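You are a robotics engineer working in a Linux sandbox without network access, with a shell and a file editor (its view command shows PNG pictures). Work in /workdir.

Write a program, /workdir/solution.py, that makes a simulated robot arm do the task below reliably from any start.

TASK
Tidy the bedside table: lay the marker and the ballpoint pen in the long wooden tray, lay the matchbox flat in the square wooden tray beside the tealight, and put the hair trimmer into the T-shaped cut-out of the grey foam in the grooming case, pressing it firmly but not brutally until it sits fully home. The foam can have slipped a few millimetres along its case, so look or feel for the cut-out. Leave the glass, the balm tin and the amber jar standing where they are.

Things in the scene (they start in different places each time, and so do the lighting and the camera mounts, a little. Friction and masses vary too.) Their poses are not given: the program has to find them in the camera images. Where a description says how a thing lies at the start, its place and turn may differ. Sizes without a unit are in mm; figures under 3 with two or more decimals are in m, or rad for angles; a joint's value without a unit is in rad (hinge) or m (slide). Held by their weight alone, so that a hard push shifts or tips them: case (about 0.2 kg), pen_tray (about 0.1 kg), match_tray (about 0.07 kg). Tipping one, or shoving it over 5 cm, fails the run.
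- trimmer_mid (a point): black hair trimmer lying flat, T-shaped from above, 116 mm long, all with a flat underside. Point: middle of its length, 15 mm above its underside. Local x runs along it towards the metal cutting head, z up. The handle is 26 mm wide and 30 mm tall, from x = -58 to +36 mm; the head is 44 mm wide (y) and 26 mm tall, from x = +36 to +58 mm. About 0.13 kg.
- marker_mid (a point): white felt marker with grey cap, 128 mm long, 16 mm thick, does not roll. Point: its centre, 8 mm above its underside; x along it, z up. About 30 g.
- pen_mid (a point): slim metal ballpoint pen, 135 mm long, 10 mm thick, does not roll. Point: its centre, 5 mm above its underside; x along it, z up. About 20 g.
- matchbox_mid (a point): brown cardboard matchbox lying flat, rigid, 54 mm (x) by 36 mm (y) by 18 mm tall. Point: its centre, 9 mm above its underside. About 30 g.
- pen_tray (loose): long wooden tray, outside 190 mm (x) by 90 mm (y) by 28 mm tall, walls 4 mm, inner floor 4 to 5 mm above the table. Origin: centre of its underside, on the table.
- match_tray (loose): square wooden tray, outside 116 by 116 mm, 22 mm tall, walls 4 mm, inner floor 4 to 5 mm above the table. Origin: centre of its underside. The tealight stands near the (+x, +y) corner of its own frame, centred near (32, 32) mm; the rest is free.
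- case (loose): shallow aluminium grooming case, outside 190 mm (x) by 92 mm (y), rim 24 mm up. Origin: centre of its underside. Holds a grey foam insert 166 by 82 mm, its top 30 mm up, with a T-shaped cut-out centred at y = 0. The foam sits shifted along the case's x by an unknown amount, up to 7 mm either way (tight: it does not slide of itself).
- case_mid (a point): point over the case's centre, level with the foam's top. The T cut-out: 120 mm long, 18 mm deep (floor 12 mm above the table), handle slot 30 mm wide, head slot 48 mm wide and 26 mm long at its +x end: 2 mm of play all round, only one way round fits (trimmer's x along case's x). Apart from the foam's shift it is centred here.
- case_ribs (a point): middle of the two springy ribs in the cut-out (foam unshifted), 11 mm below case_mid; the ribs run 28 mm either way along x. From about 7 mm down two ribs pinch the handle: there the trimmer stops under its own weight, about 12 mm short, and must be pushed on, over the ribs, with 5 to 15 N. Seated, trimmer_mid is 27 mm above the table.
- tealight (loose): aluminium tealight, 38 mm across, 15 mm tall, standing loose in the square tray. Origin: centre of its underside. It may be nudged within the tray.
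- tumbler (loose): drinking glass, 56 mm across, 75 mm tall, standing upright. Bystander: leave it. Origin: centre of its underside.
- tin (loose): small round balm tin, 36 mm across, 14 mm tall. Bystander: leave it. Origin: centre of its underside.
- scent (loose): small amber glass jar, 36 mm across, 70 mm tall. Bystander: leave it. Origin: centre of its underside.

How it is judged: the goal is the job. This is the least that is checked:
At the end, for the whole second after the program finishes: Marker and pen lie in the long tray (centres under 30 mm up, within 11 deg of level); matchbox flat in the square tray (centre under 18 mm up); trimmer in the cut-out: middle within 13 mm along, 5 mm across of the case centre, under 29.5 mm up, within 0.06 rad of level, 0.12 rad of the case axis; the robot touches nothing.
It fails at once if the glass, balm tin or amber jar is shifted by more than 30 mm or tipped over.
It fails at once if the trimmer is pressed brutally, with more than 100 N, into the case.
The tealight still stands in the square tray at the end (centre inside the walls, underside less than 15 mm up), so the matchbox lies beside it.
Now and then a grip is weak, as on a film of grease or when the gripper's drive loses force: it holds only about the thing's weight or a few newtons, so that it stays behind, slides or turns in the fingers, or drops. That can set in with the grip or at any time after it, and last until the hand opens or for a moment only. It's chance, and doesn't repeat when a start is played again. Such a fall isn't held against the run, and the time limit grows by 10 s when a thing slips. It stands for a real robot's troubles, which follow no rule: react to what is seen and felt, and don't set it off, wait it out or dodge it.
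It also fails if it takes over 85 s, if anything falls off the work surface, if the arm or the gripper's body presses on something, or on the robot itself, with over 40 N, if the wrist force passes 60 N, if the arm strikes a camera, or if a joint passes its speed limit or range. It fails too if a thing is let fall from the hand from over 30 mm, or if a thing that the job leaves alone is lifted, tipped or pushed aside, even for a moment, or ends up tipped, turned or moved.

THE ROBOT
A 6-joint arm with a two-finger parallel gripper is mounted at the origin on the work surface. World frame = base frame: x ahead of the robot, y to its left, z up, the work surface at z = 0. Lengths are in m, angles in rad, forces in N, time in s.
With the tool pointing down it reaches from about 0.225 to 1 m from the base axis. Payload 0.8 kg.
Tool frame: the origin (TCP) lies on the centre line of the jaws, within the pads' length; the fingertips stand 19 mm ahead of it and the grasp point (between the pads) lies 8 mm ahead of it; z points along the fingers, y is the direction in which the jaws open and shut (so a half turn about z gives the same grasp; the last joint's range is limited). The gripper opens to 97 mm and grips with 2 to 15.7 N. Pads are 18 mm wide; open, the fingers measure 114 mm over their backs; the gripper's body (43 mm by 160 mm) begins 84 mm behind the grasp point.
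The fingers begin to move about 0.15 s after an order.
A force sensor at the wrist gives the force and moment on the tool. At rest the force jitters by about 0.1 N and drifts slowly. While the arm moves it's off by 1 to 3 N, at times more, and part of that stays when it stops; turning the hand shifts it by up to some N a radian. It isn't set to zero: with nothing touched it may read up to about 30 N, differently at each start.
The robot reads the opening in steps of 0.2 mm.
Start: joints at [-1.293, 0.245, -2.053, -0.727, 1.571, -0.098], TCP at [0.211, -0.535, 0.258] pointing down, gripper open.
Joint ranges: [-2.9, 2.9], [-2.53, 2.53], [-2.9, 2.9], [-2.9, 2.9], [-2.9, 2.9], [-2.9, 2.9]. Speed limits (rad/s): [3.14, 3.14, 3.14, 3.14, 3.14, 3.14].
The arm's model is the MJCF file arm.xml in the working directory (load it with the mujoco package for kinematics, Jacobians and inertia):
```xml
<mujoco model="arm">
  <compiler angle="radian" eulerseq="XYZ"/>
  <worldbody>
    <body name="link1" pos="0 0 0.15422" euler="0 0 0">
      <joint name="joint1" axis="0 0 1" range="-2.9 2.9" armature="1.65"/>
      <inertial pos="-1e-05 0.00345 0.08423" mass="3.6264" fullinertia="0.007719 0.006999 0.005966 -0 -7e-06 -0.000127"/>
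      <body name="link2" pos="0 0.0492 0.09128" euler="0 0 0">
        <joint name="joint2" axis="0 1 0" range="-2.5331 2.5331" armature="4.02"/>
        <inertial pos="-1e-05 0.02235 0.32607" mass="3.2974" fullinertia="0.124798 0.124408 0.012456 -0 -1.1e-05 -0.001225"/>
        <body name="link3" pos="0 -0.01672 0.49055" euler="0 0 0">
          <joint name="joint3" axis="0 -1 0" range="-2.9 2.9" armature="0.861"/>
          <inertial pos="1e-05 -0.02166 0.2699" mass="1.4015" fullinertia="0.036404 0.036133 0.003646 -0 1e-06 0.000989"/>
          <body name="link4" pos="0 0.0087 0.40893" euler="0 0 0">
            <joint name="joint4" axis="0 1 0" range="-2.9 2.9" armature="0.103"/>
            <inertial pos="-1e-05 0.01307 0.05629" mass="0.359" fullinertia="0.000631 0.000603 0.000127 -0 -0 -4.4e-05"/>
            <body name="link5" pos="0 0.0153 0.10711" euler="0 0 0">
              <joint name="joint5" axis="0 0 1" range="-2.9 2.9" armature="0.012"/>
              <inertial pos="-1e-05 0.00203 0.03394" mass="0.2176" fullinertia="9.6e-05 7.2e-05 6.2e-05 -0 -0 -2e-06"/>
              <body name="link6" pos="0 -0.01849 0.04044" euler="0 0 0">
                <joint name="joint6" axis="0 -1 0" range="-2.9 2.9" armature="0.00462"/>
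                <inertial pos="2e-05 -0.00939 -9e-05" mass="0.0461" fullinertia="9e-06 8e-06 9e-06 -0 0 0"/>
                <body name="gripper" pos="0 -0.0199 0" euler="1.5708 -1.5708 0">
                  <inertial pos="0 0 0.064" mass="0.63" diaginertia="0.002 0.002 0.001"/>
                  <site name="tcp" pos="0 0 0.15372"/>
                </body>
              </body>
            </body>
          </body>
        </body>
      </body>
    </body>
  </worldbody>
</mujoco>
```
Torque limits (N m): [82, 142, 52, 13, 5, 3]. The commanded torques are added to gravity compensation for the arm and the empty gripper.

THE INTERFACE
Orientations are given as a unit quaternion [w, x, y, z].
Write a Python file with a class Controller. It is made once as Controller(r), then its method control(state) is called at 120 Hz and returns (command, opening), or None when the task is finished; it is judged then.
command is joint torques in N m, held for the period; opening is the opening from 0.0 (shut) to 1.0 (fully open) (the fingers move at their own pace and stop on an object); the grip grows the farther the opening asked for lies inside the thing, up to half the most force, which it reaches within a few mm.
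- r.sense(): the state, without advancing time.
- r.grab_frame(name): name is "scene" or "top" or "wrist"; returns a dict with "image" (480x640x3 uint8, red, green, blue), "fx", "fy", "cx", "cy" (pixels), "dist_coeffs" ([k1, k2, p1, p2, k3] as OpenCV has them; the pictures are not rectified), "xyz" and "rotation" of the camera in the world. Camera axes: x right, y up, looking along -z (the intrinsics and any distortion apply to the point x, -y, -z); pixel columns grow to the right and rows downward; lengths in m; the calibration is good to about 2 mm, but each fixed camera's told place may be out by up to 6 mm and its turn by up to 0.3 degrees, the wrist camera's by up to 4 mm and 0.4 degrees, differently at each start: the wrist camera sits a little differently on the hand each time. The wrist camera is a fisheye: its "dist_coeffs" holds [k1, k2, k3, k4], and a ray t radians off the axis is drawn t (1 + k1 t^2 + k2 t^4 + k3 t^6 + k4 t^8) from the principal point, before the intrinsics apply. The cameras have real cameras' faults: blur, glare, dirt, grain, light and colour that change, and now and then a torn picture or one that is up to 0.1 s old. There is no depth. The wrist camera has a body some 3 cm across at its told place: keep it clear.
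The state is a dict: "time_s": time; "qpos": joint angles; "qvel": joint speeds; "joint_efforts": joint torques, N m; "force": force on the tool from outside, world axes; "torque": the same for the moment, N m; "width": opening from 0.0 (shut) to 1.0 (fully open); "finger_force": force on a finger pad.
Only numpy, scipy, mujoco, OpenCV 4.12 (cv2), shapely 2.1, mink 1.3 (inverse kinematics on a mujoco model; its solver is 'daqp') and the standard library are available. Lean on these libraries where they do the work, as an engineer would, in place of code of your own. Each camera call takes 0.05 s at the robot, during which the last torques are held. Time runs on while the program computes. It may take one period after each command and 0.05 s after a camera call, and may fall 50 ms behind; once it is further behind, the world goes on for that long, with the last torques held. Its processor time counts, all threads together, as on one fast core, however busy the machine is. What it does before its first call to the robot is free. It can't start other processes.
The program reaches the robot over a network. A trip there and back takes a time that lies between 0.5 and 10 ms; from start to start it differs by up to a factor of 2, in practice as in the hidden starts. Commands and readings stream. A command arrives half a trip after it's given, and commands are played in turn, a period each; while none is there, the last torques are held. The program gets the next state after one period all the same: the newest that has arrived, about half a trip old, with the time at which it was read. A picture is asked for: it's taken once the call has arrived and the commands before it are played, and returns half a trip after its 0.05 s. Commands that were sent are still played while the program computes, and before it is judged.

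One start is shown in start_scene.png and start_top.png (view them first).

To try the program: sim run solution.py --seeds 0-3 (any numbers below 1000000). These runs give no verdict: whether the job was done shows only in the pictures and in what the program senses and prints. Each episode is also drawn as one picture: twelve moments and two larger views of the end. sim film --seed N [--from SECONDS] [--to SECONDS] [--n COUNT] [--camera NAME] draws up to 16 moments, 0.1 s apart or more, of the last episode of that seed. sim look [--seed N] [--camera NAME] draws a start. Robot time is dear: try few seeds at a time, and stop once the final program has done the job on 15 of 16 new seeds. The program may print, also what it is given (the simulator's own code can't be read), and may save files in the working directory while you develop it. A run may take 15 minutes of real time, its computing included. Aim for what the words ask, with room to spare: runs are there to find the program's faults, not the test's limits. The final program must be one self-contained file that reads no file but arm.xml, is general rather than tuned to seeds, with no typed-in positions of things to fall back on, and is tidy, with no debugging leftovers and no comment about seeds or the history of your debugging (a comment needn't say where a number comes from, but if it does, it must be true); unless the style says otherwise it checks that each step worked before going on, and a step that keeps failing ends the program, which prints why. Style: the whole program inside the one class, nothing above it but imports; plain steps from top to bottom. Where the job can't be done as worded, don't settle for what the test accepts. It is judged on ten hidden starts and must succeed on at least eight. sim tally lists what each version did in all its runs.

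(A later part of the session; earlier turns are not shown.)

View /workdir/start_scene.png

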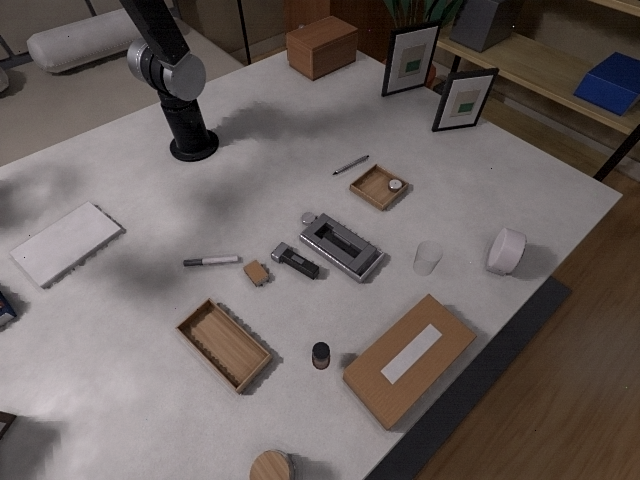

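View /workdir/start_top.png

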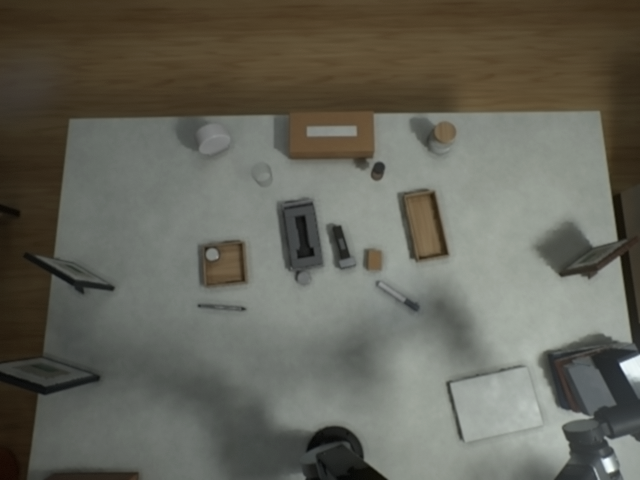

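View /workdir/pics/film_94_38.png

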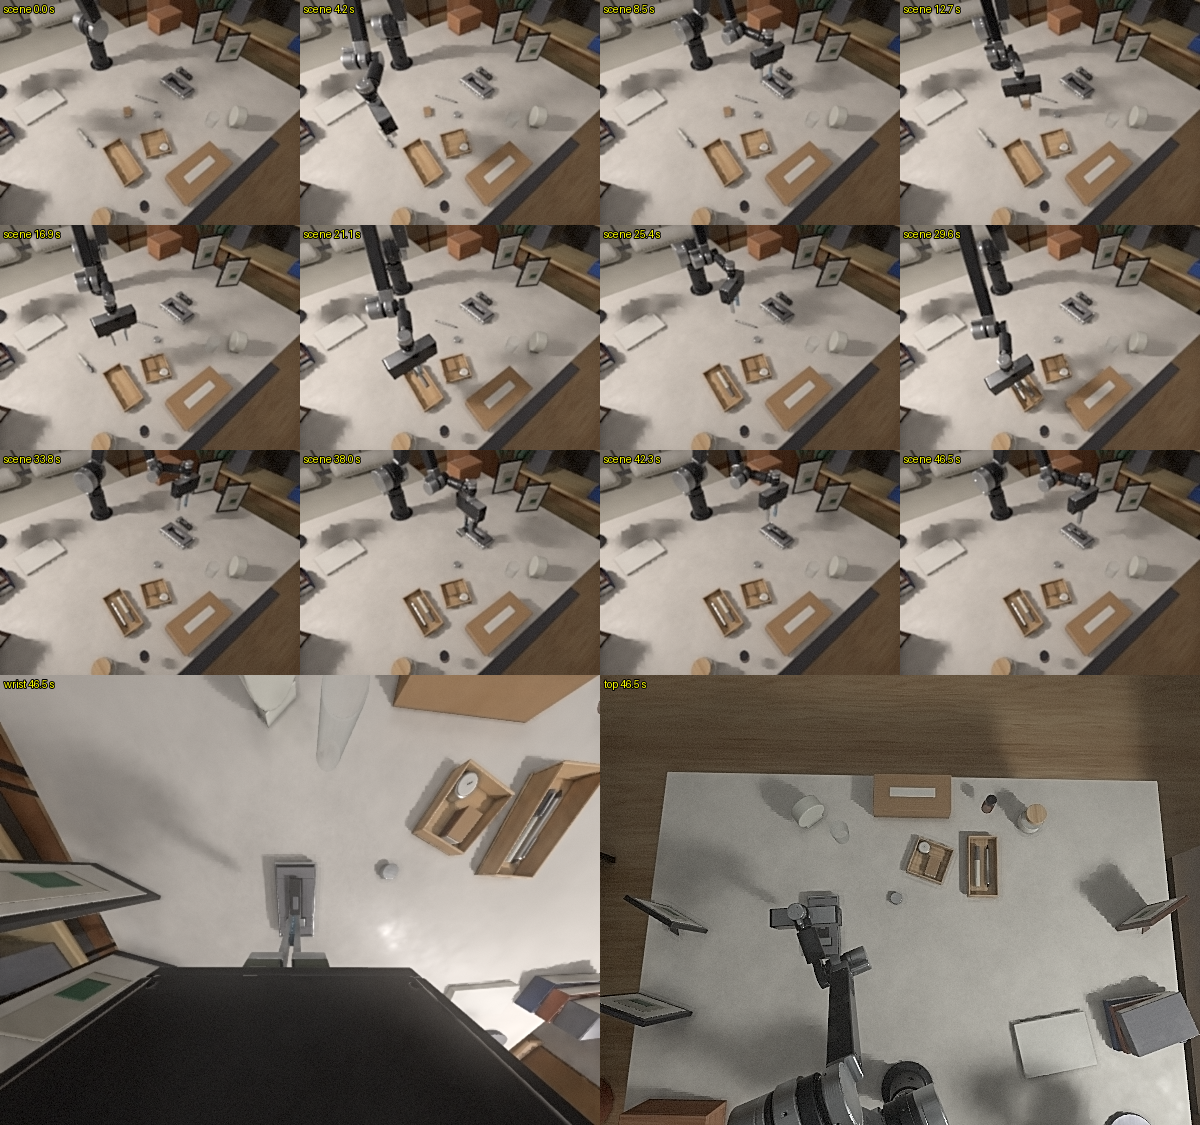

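```bash
cd /workdir && md5sum solution.py && sim run solution.py --seeds 2000-2003
```

```text
d1617ffbc17f8521929eeccd111682fc  solution.py
seed 2000: ran (47.88 s, 2.7 s of it while the program computed)
  peaks (forces smoothed over 0.04 s; joint_speed as a share of its limit): {'wrist_N': 21.6, 'joint_speed': 0.75}
  printed:
    matchbox put away at 16.6 s
    marker put away at 24.5 s
    pen put away at 31.5 s
    the trimmer's top is at 42.0 mm (seated: 42 mm)
    trimmer put away at 46.6 s
seed 2001: ran (56.83 s, 3.39 s of it while the program computed)
  peaks (forces smoothed over 0.04 s; joint_speed as a share of its limit): {'wrist_N': 21.48, 'joint_speed': 0.75}
  printed:
    matchbox put away at 17.3 s
    marker put away at 25.5 s
    pen put away at 33.0 s
    the trimmer will not go in as it is held; laying it down to grip it afresh
    the trimmer's top is at 42.0 mm (seated: 42 mm)
    trimmer put away at 55.5 s
seed 2002: ran (47.37 s, 3.11 s of it while the program computed)
  peaks (forces smoothed over 0.04 s; joint_speed as a share of its limit): {'wrist_N': 21.67, 'joint_speed': 0.75}
  printed:
    matchbox put away at 17.9 s
    marker put away at 25.4 s
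    pen put away at 33.1 s
    the trimmer's top is at 42.0 mm (seated: 42 mm)
    trimmer put away at 46.1 s
seed 2003: ran (48.13 s, 2.57 s of it while the program computed)
  peaks (forces smoothed over 0.04 s; joint_speed as a share of its limit): {'wrist_N': 18.29, 'joint_speed': 0.75}
  printed:
    matchbox put away at 17.1 s
    marker put away at 25.6 s
    pen put away at 34.5 s
    the trimmer's top is at 42.0 mm (seated: 42 mm)
    trimmer put away at 46.8 s
seed 2000 drawn, picture: /workdir/pics/film_99_2000.png
seed 2001 drawn, picture: /workdir/pics/film_99_2001.png
seed 2002 drawn, picture: /workdir/pics/film_99_2002.png
seed 2003 drawn, picture: /workdir/pics/film_99_2003.png
4 run
```

View /workdir/pics/film_99_2001.png

```bash
cd /workdir && sim film --seed 2001 --from 35 --to 47 --n 16 --camera wrist
```

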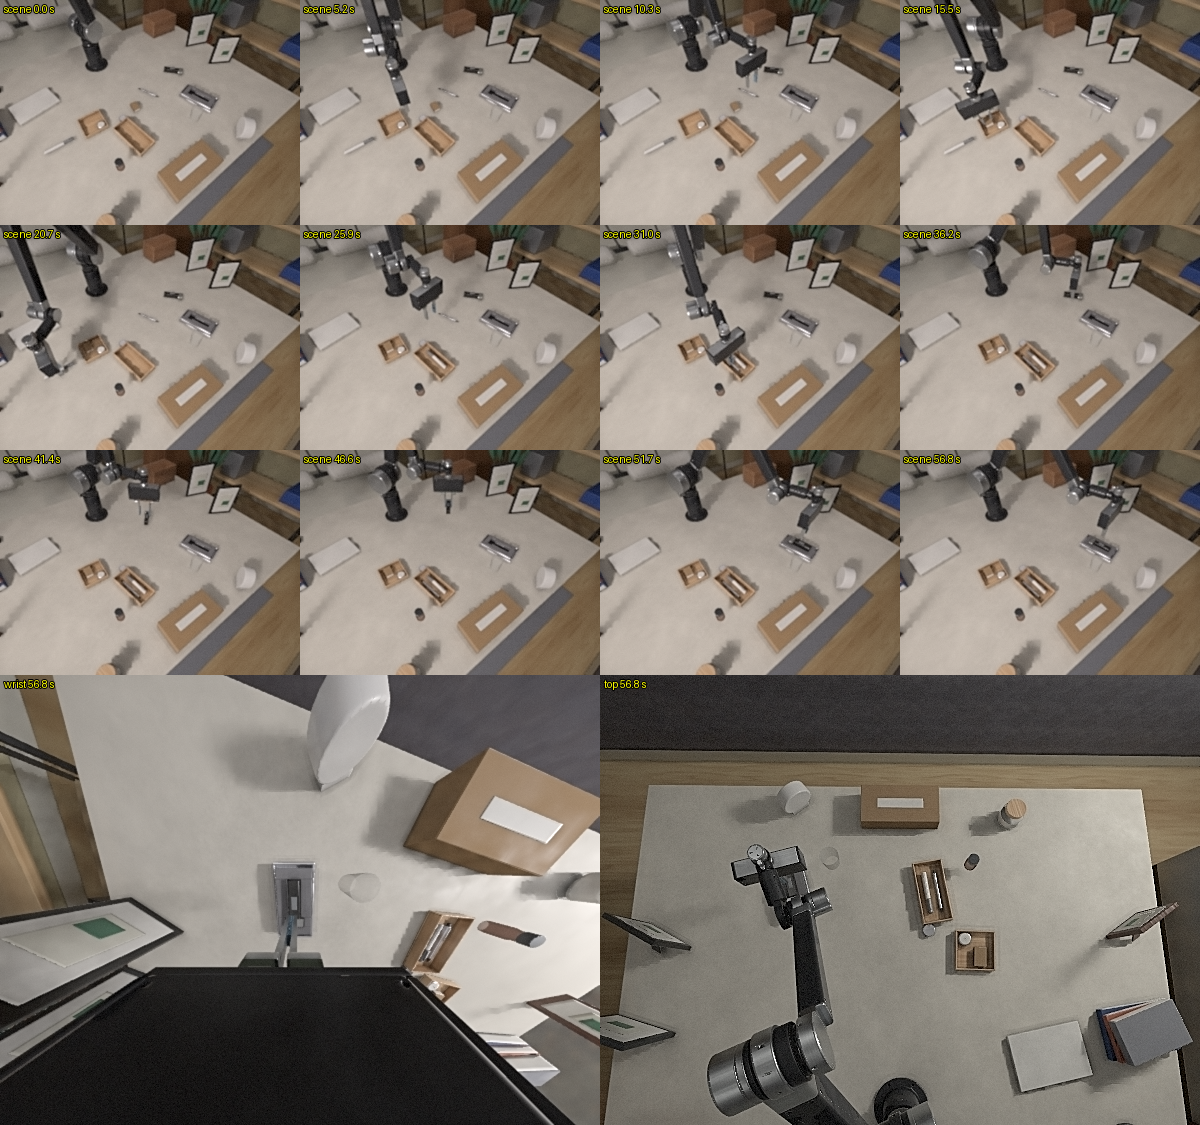

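```text
picture: /workdir/pics/part_1_2001.png
```

View /workdir/pics/part_1_2001.png

```bash
cd /workdir && sim run solution.py --seeds 2004-2007
```

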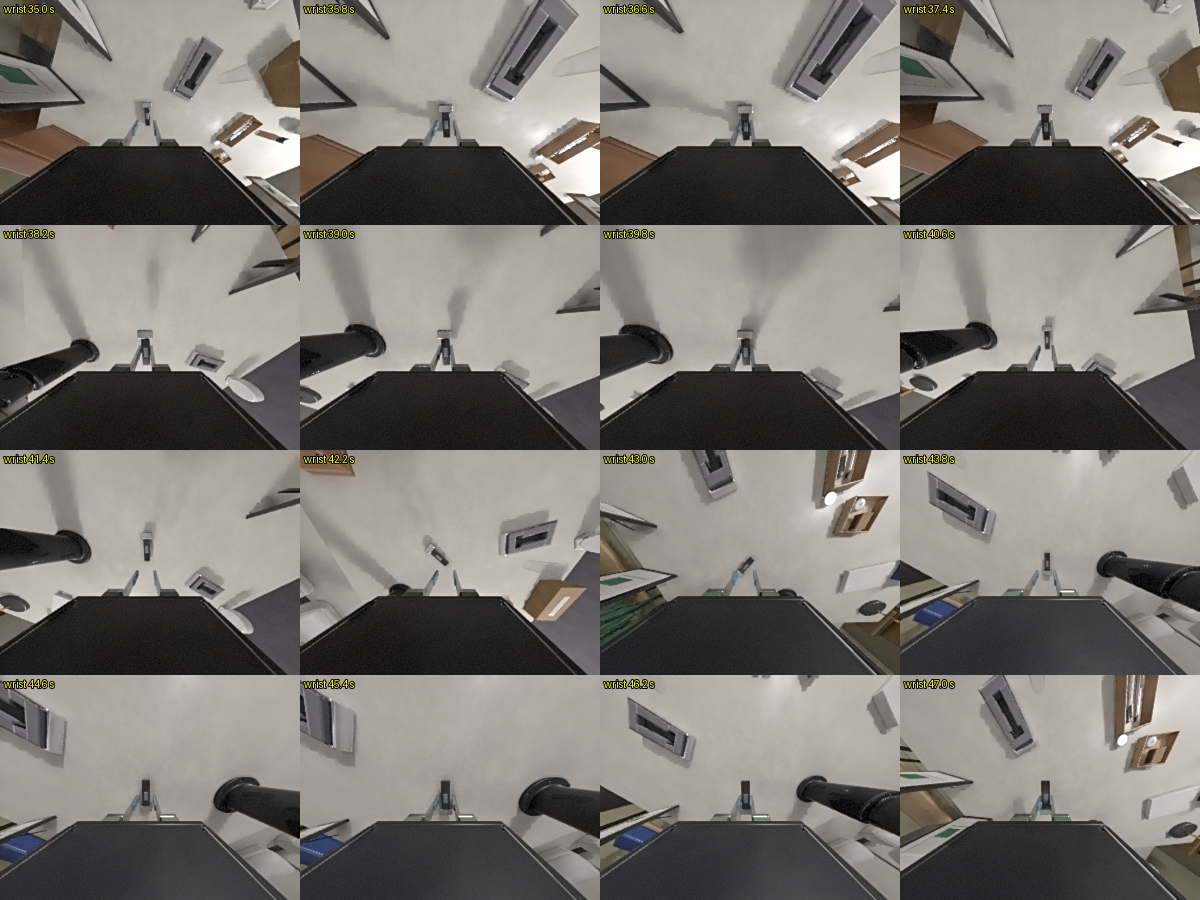

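```text
seed 2004: ran (48.13 s, 3.38 s of it while the program computed)
  peaks (forces smoothed over 0.04 s; joint_speed as a share of its limit): {'wrist_N': 21.59, 'joint_speed': 0.75}
  printed:
    matchbox put away at 18.0 s
    marker put away at 25.8 s
    pen put away at 33.7 s
    the trimmer's top is at 42.0 mm (seated: 42 mm)
    trimmer put away at 46.8 s
seed 2005: ran (50.14 s, 3.95 s of it while the program computed)
  peaks (forces smoothed over 0.04 s; joint_speed as a share of its limit): {'wrist_N': 19.6, 'joint_speed': 0.75}
  printed:
    matchbox put away at 18.3 s
    marker put away at 27.4 s
    pen put away at 37.0 s
    the trimmer's top is at 42.0 mm (seated: 42 mm)
    trimmer put away at 48.8 s
seed 2006: ran (49.44 s, 3.08 s of it while the program computed)
  peaks (forces smoothed over 0.04 s; joint_speed as a share of its limit): {'wrist_N': 20.72, 'joint_speed': 0.75}
  printed:
    matchbox put away at 17.0 s
    marker put away at 24.8 s
    pen put away at 33.9 s
    the trimmer's top is at 42.0 mm (seated: 42 mm)
    trimmer put away at 48.1 s
seed 2007: ran (48.5 s, 2.96 s of it while the program computed)
  peaks (forces smoothed over 0.04 s; joint_speed as a share of its limit): {'wrist_N': 21.95, 'joint_speed': 0.75}
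  printed:
    matchbox put away at 18.2 s
    marker put away at 26.8 s
    pen put away at 34.3 s
    the trimmer's top is at 42.0 mm (seated: 42 mm)
    trimmer put away at 47.2 s
seed 2004 drawn, picture: /workdir/pics/film_103_2004.png
seed 2005 drawn, picture: /workdir/pics/film_103_2005.png
seed 2006 drawn, picture: /workdir/pics/film_103_2006.png
seed 2007 drawn, picture: /workdir/pics/film_103_2007.png
4 run
```

```bash
cd /workdir && sim run solution.py --seeds 2008-2011 | grep -v drawn; sim run solution.py --seeds 2012-2015 | grep -v drawn
```

```text
seed 2008: ran (47.15 s, 2.97 s of it while the program computed)
  peaks (forces smoothed over 0.04 s; joint_speed as a share of its limit): {'wrist_N': 19.7, 'joint_speed': 0.75}
  printed:
    matchbox put away at 17.3 s
    marker put away at 25.2 s
    pen put away at 33.9 s
    the trimmer's top is at 42.0 mm (seated: 42 mm)
    trimmer put away at 45.9 s
seed 2009: ran (49.44 s, 2.79 s of it while the program computed)
  peaks (forces smoothed over 0.04 s; joint_speed as a share of its limit): {'wrist_N': 21.37, 'joint_speed': 0.75}
  printed:
    matchbox put away at 17.1 s
    marker put away at 25.7 s
    pen put away at 33.8 s
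    the trimmer's top is at 42.0 mm (seated: 42 mm)
    trimmer put away at 48.1 s
seed 2010: ran (48.29 s, 2.55 s of it while the program computed)
  peaks (forces smoothed over 0.04 s; joint_speed as a share of its limit): {'wrist_N': 18.64, 'joint_speed': 0.75}
  printed:
    matchbox put away at 16.9 s
    marker put away at 24.3 s
    pen put away at 32.6 s
    the trimmer's top is at 42.0 mm (seated: 42 mm)
    trimmer put away at 47.0 s
seed 2011: ran (54.75 s, 3.14 s of it while the program computed)
  peaks (forces smoothed over 0.04 s; joint_speed as a share of its limit): {'wrist_N': 22.24, 'joint_speed': 0.75}
  printed:
    matchbox put away at 17.6 s
    marker put away at 28.6 s
    pen put away at 36.4 s
    the trimmer's top is at 42.0 mm (seated: 42 mm)
    trimmer put away at 53.5 s
4 run
seed 2012: ran (48.25 s, 2.8 s of it while the program computed)
  peaks (forces smoothed over 0.04 s; joint_speed as a share of its limit): {'wrist_N': 19.0, 'joint_speed': 0.75}
  printed:
    matchbox put away at 17.8 s
    marker put away at 25.8 s
    pen put away at 34.6 s
    the trimmer's top is at 42.0 mm (seated: 42 mm)
    trimmer put away at 47.0 s
seed 2013: ran (46.94 s, 2.75 s of it while the program computed)
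  peaks (forces smoothed over 0.04 s; joint_speed as a share of its limit): {'wrist_N': 20.03, 'joint_speed': 0.75}
  printed:
    matchbox put away at 18.0 s
    marker put away at 25.7 s
    pen put away at 33.4 s
    the trimmer's top is at 42.0 mm (seated: 42 mm)
    trimmer put away at 45.6 s
seed 2014: ran (50.74 s, 2.87 s of it while the program computed)
  peaks (forces smoothed over 0.04 s; joint_speed as a share of its limit): {'wrist_N': 20.01, 'joint_speed': 0.75}
  printed:
    matchbox put away at 17.1 s
    marker put away at 25.6 s
    pen put away at 33.5 s
    the trimmer's top is at 42.0 mm (seated: 42 mm)
    trimmer put away at 49.4 s
seed 2015: ran (53.31 s, 2.6 s of it while the program computed)
  peaks (forces smoothed over 0.04 s; joint_speed as a share of its limit): {'wrist_N': 20.44, 'joint_speed': 0.75}
  printed:
    matchbox put away at 20.1 s
    marker put away at 27.4 s
    pen put away at 35.0 s
    the trimmer's top is at 42.0 mm (seated: 42 mm)
    trimmer put away at 52.0 s
4 run
```

```bash
cd /workdir && for s in $(seq 2000 2015); do sim film --seed $s --n 2 --camera top; done; python - <<'E'
import cv2,glob,numpy as np
o=[]
for s in range(2000,2016):
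    im=cv2.imread(glob.glob(f'pics/film_*_{s}.png')[0])
    t=im[675+80:675+380,600+60:600+560].copy(); w=cv2.resize(im[675+160:675+290,250:340],None,fx=300/130,fy=300/130,interpolation=cv2.INTER_CUBIC)
    a=np.hstack([t,w[:300]]);cv2.putText(a,str(s),(5,20),0,.7,(0,0,255),2);o.append(a)
for k in (0,1):
    cv2.imwrite(f'/workdir/dev/end{k}.png',np.vstack([np.hstack(o[8*k+i:8*k+i+2]) for i in range(0,8,2)]))
print([ (f,cv2.imread(f).shape) for f in sorted(glob.glob('pics/part_*_200[0-2].png'))])
E
```

View /workdir/dev/end0.png

View /workdir/dev/end1.png

```text
picture: /workdir/pics/part_2_2000.png
picture: /workdir/pics/part_3_2001.png
picture: /workdir/pics/part_4_2002.png
picture: /workdir/pics/part_5_2003.png
picture: /workdir/pics/part_6_2004.png
picture: /workdir/pics/part_7_2005.png
picture: /workdir/pics/part_8_2006.png
picture: /workdir/pics/part_9_2007.png
picture: /workdir/pics/part_10_2008.png
picture: /workdir/pics/part_11_2009.png
picture: /workdir/pics/part_12_2010.png
picture: /workdir/pics/part_13_2011.png
picture: /workdir/pics/part_14_2012.png
picture: /workdir/pics/part_15_2013.png
picture: /workdir/pics/part_16_2014.png
picture: /workdir/pics/part_17_2015.png
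[('pics/part_1_2001.png', (900, 1200, 3)), ('pics/part_2_2000.png', (450, 1200, 3)), ('pics/part_3_2001.png', (450, 1200, 3)), ('pics/part_4_2002.png', (450, 1200, 3))]
```

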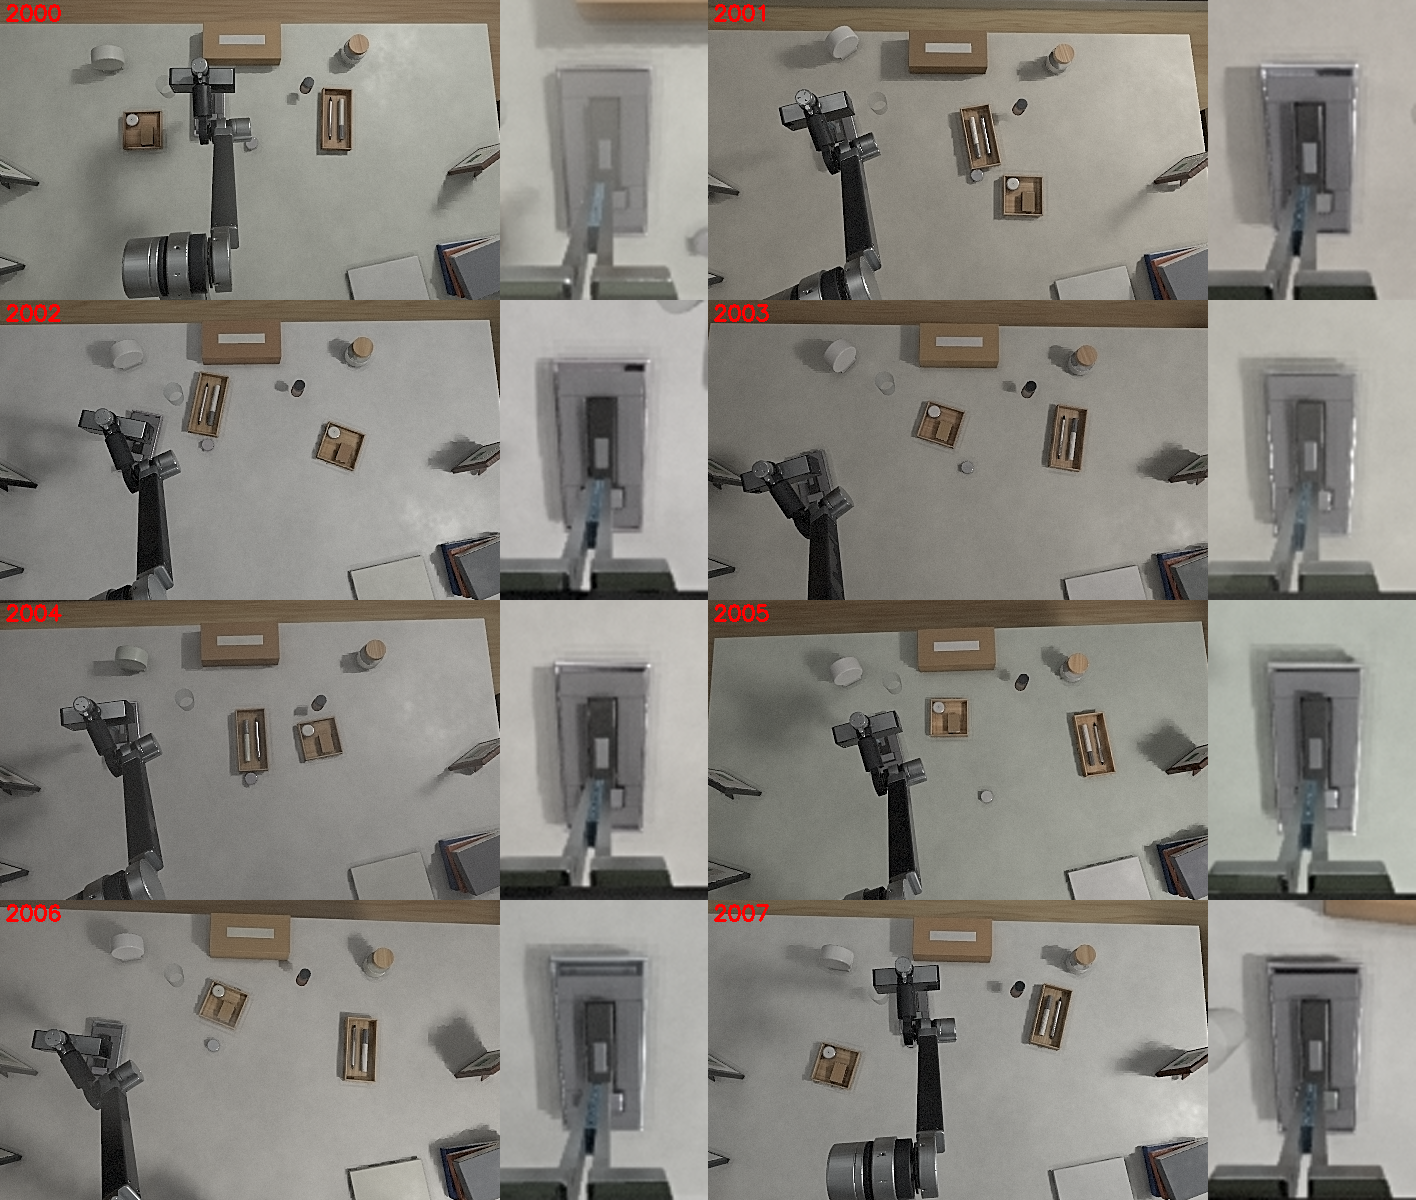

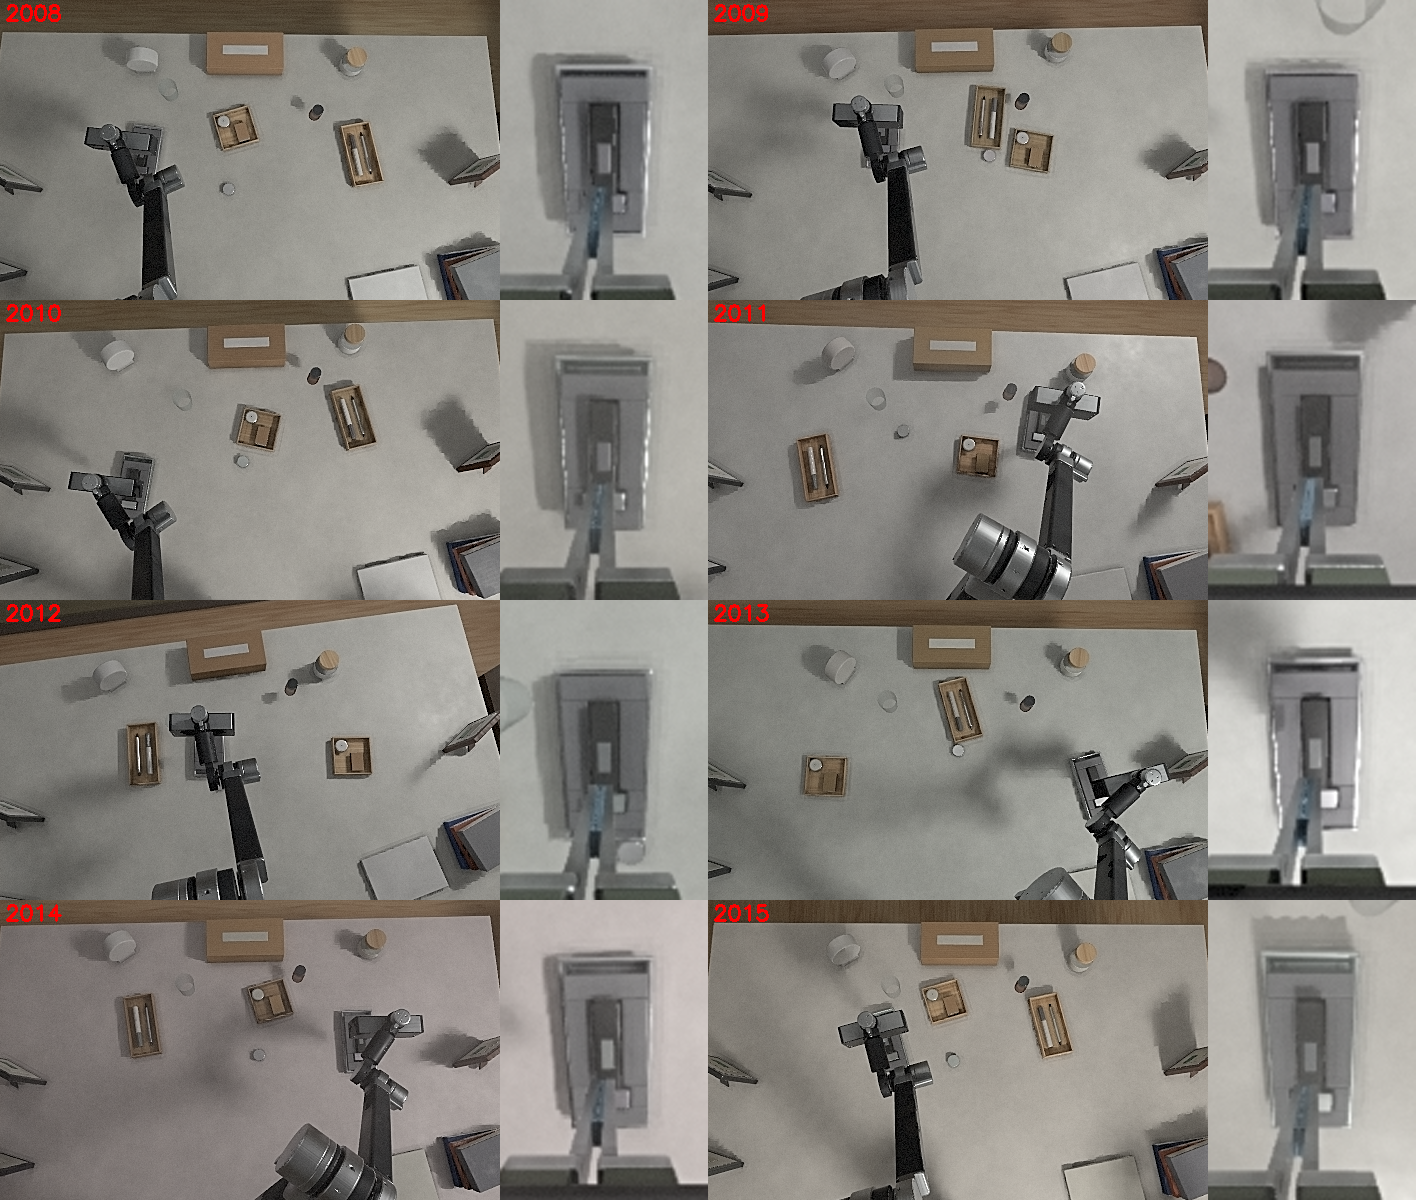

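```bash
cd /workdir && python - <<'E'
import cv2,glob,numpy as np
o=[]
for s in range(2000,2016):
    f=max(glob.glob(f'pics/part_*_{s}.png'),key=lambda f:int(f.split('_')[1]));im=cv2.imread(f)
    a,b=[cv2.GaussianBlur(cv2.cvtColor(x,cv2.COLOR_BGR2GRAY),(0,0),.6).astype('f4')[90:300,130:470] for x in (im[:,:600],im[:,600:])]
    a,b=[np.clip(x/np.median(x)*150,0,255).astype('u1') for x in (a,b)]
    c=cv2.resize(np.dstack([b,b,a]),None,fx=1.5,fy=1.5,interpolation=cv2.INTER_CUBIC);cv2.putText(c,str(s),(5,20),0,.7,(0,255,255),2);o.append(c)
cv2.imwrite('dev/diff.png',np.vstack([np.hstack(o[i:i+4]) for i in range(0,16,4)]))
E
```

View /workdir/dev/diff.png

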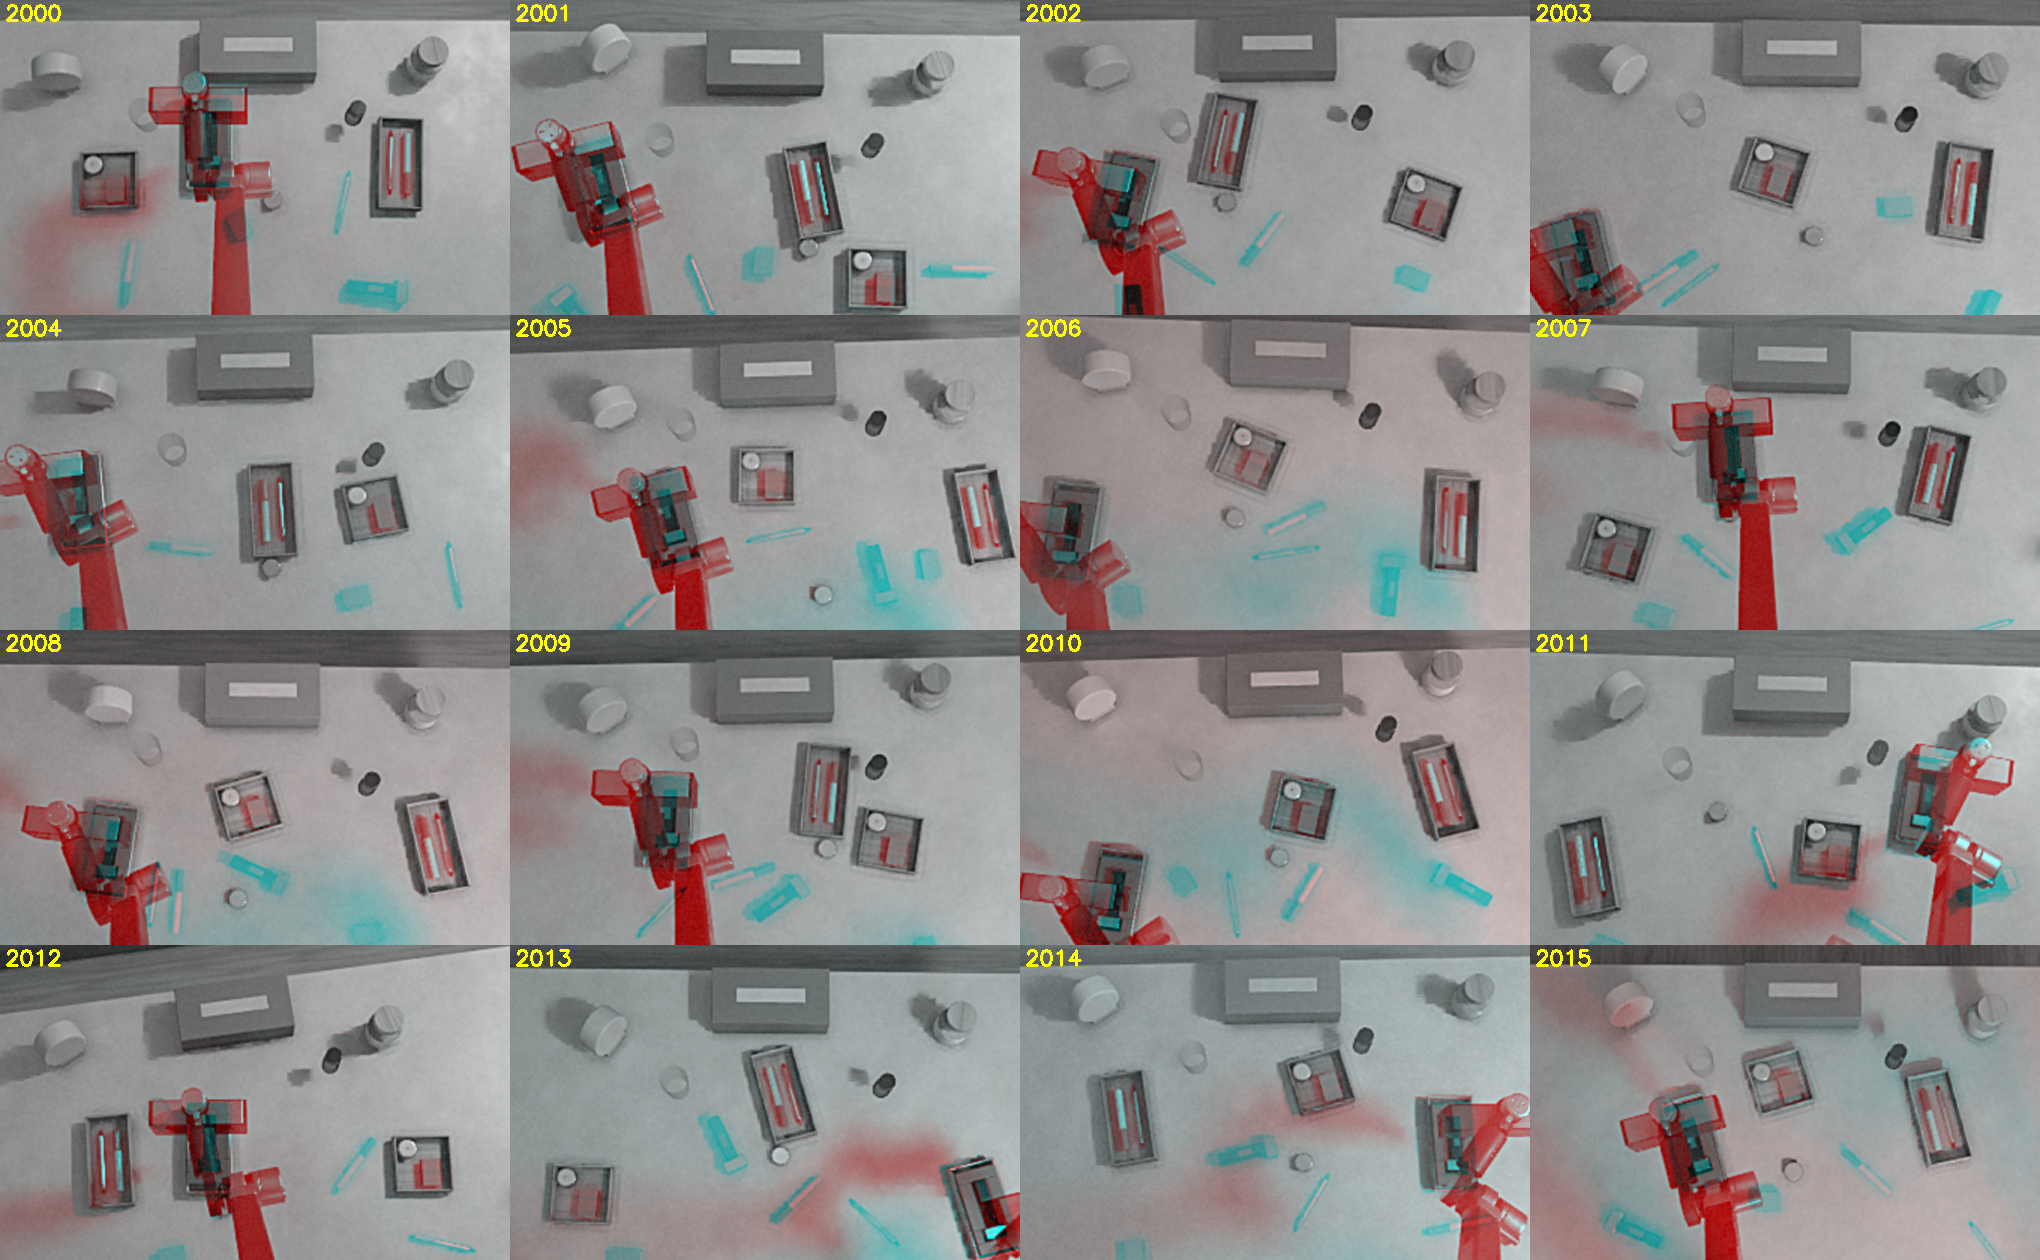

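```bash
cd /workdir && for s in 2007 2012; do sim film --seed $s --n 2 --camera scene; done; python - <<'E'
import cv2,glob,numpy as np
o=[]
for s in (2007,2012):
    f=max(glob.glob(f'pics/part_*_{s}.png'),key=lambda f:int(f.split('_')[1]));im=cv2.imread(f)
    a,b=[cv2.GaussianBlur(cv2.cvtColor(x,cv2.COLOR_BGR2GRAY),(0,0),.6).astype('f4')[120:400,130:500] for x in (im[:,:600],im[:,600:])]
    a,b=[np.clip(x/np.median(x)*150,0,255).astype('u1') for x in (a,b)]
    o.append(cv2.resize(np.dstack([b,b,a]),None,fx=2,fy=2,interpolation=cv2.INTER_CUBIC))
cv2.imwrite('dev/diff.png',np.hstack(o))
E
sim film --seed 2011 --from 17 --to 30 --n 16 --camera wrist | tee /tmp/p; cp $(awk '{print $2}' /tmp/p) dev/p2011.png
sim tally | tail -30; md5sum solution.py; grep -n -i "seed\|debug\|pickle\|open(" solution.py; awk 'length>120' solution.py | wc -l; python -m pyflakes solution.py 2>&1 | head
```

View /workdir/dev/diff.png

View /workdir/dev/p2011.png

```text
picture: /workdir/pics/part_18_2007.png
picture: /workdir/pics/part_19_2012.png
picture: /workdir/pics/part_20_2011.png
versions 1-5: 39 runs
version 6, dev/dbg.py: 2 runs, on seeds 3,16; peak wrist force 2 N, highest fall 0 mm, largest shift of a thing to be left alone 0 mm
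version 7, dev/dbg.py: 6 runs, on seeds 3,7,13-14,16,18; peak wrist force 22 N, highest fall 0 mm, largest shift of a thing to be left alone 0 mm
version 8, dev/dbg.py: 1 runs, on seeds 4; peak wrist force 4 N, highest fall 76 mm, largest shift of a thing to be left alone 0 mm
version 9, dev/dbg.py: 6 runs, on seeds 4-6,9-10,15; peak wrist force 22 N, highest fall 82 mm, largest shift of a thing to be left alone 0 mm
version 10, dev/dbg.py: 1 runs, on seeds 8; peak wrist force 0 N, highest fall 0 mm, largest shift of a thing to be left alone 0 mm
version 11, dev/dbg.py: 1 runs, on seeds 8; peak wrist force 6 N, highest fall 0 mm, largest shift of a thing to be left alone 0 mm
version 12, dev/dbg.py: 2 runs, on seeds 2,16; peak wrist force 21 N, highest fall 0 mm, largest shift of a thing to be left alone 0 mm
version 13, dev/dbg.py: 1 runs, on seeds 8; peak wrist force 21 N, highest fall 0 mm, largest shift of a thing to be left alone 0 mm
version 14, solution.py: 8 runs, on seeds 1000-1007; peak wrist force 22 N, highest fall 0 mm, largest shift of a thing to be left alone 0 mm
version 15, dev/dbg.py: 1 runs, on seeds 1003; peak wrist force 0 N, highest fall 0 mm, largest shift of a thing to be left alone 0 mm
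version 16, dev/snap.py: 24 runs, on seeds 20-43; peak wrist force 0 N, highest fall 0 mm, largest shift of a thing to be left alone 0 mm
version 17, solution.py as it stands: 19 runs, on seeds 23,38,1003,2000-2015; peak wrist force 22 N, highest fall 0 mm, largest shift of a thing to be left alone 0 mm
d1617ffbc17f8521929eeccd111682fc  solution.py
0
```

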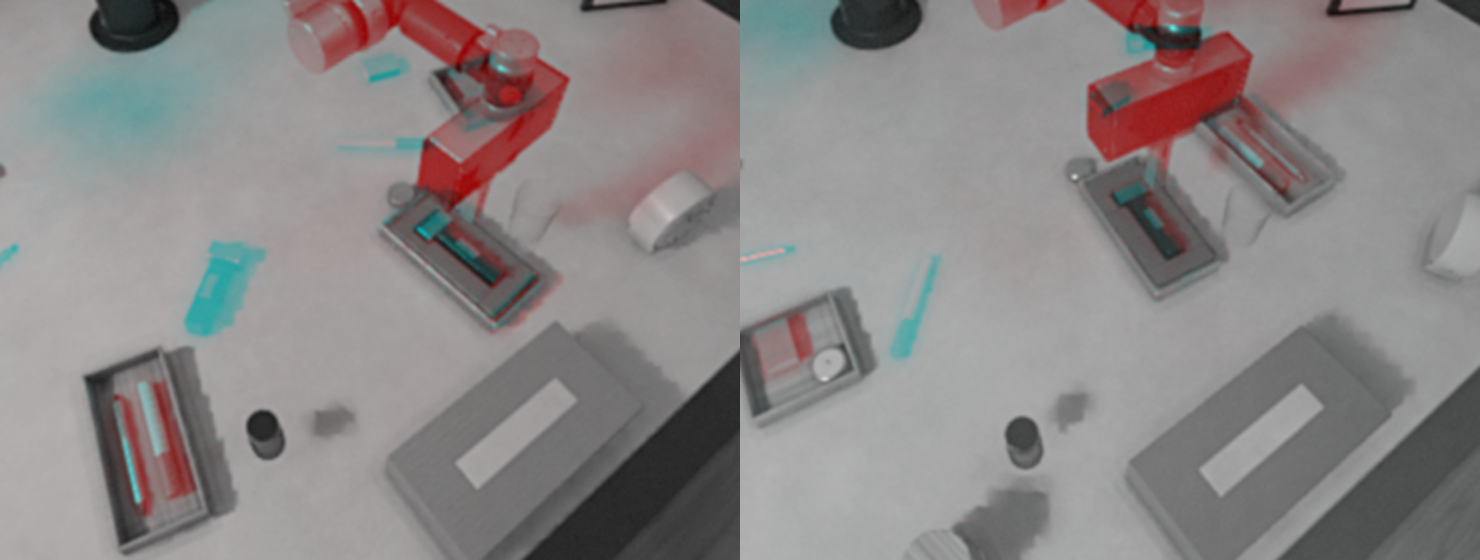

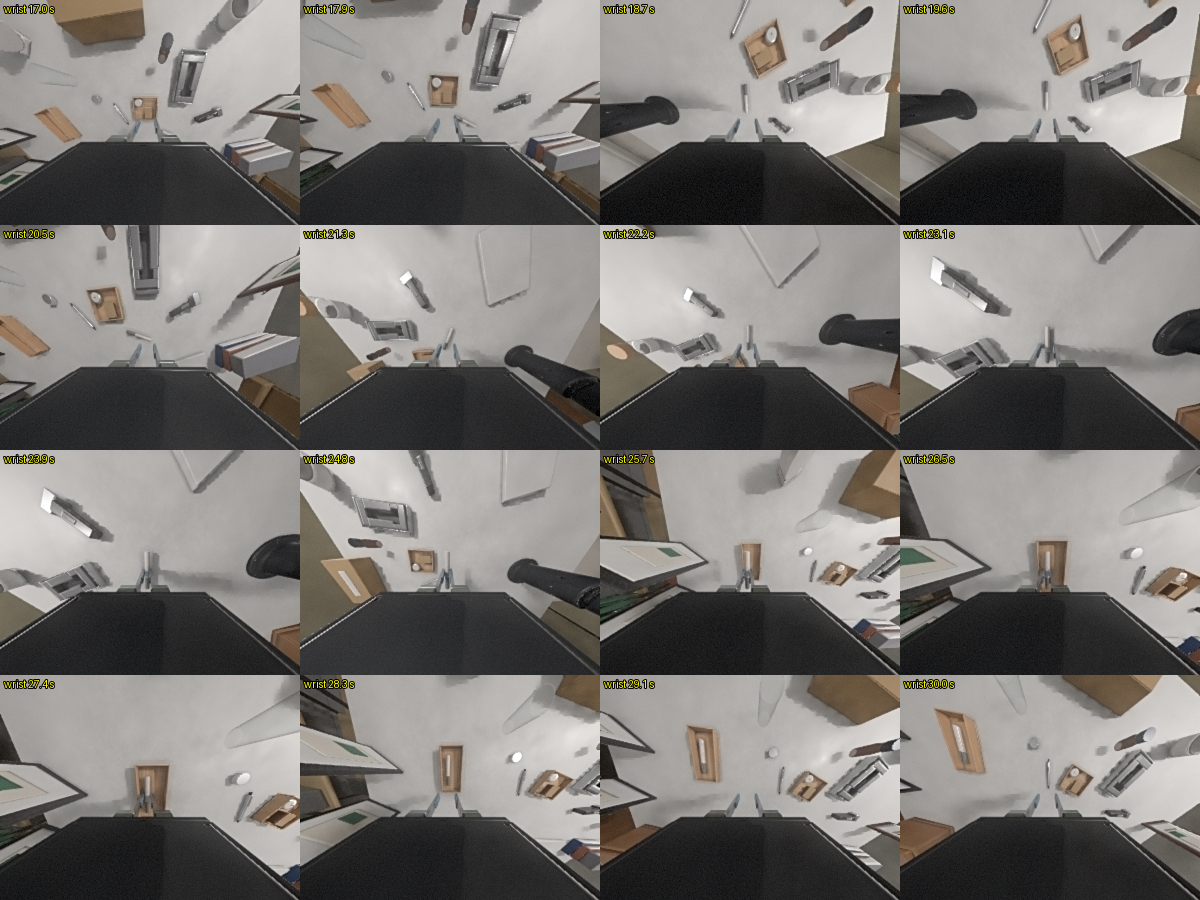

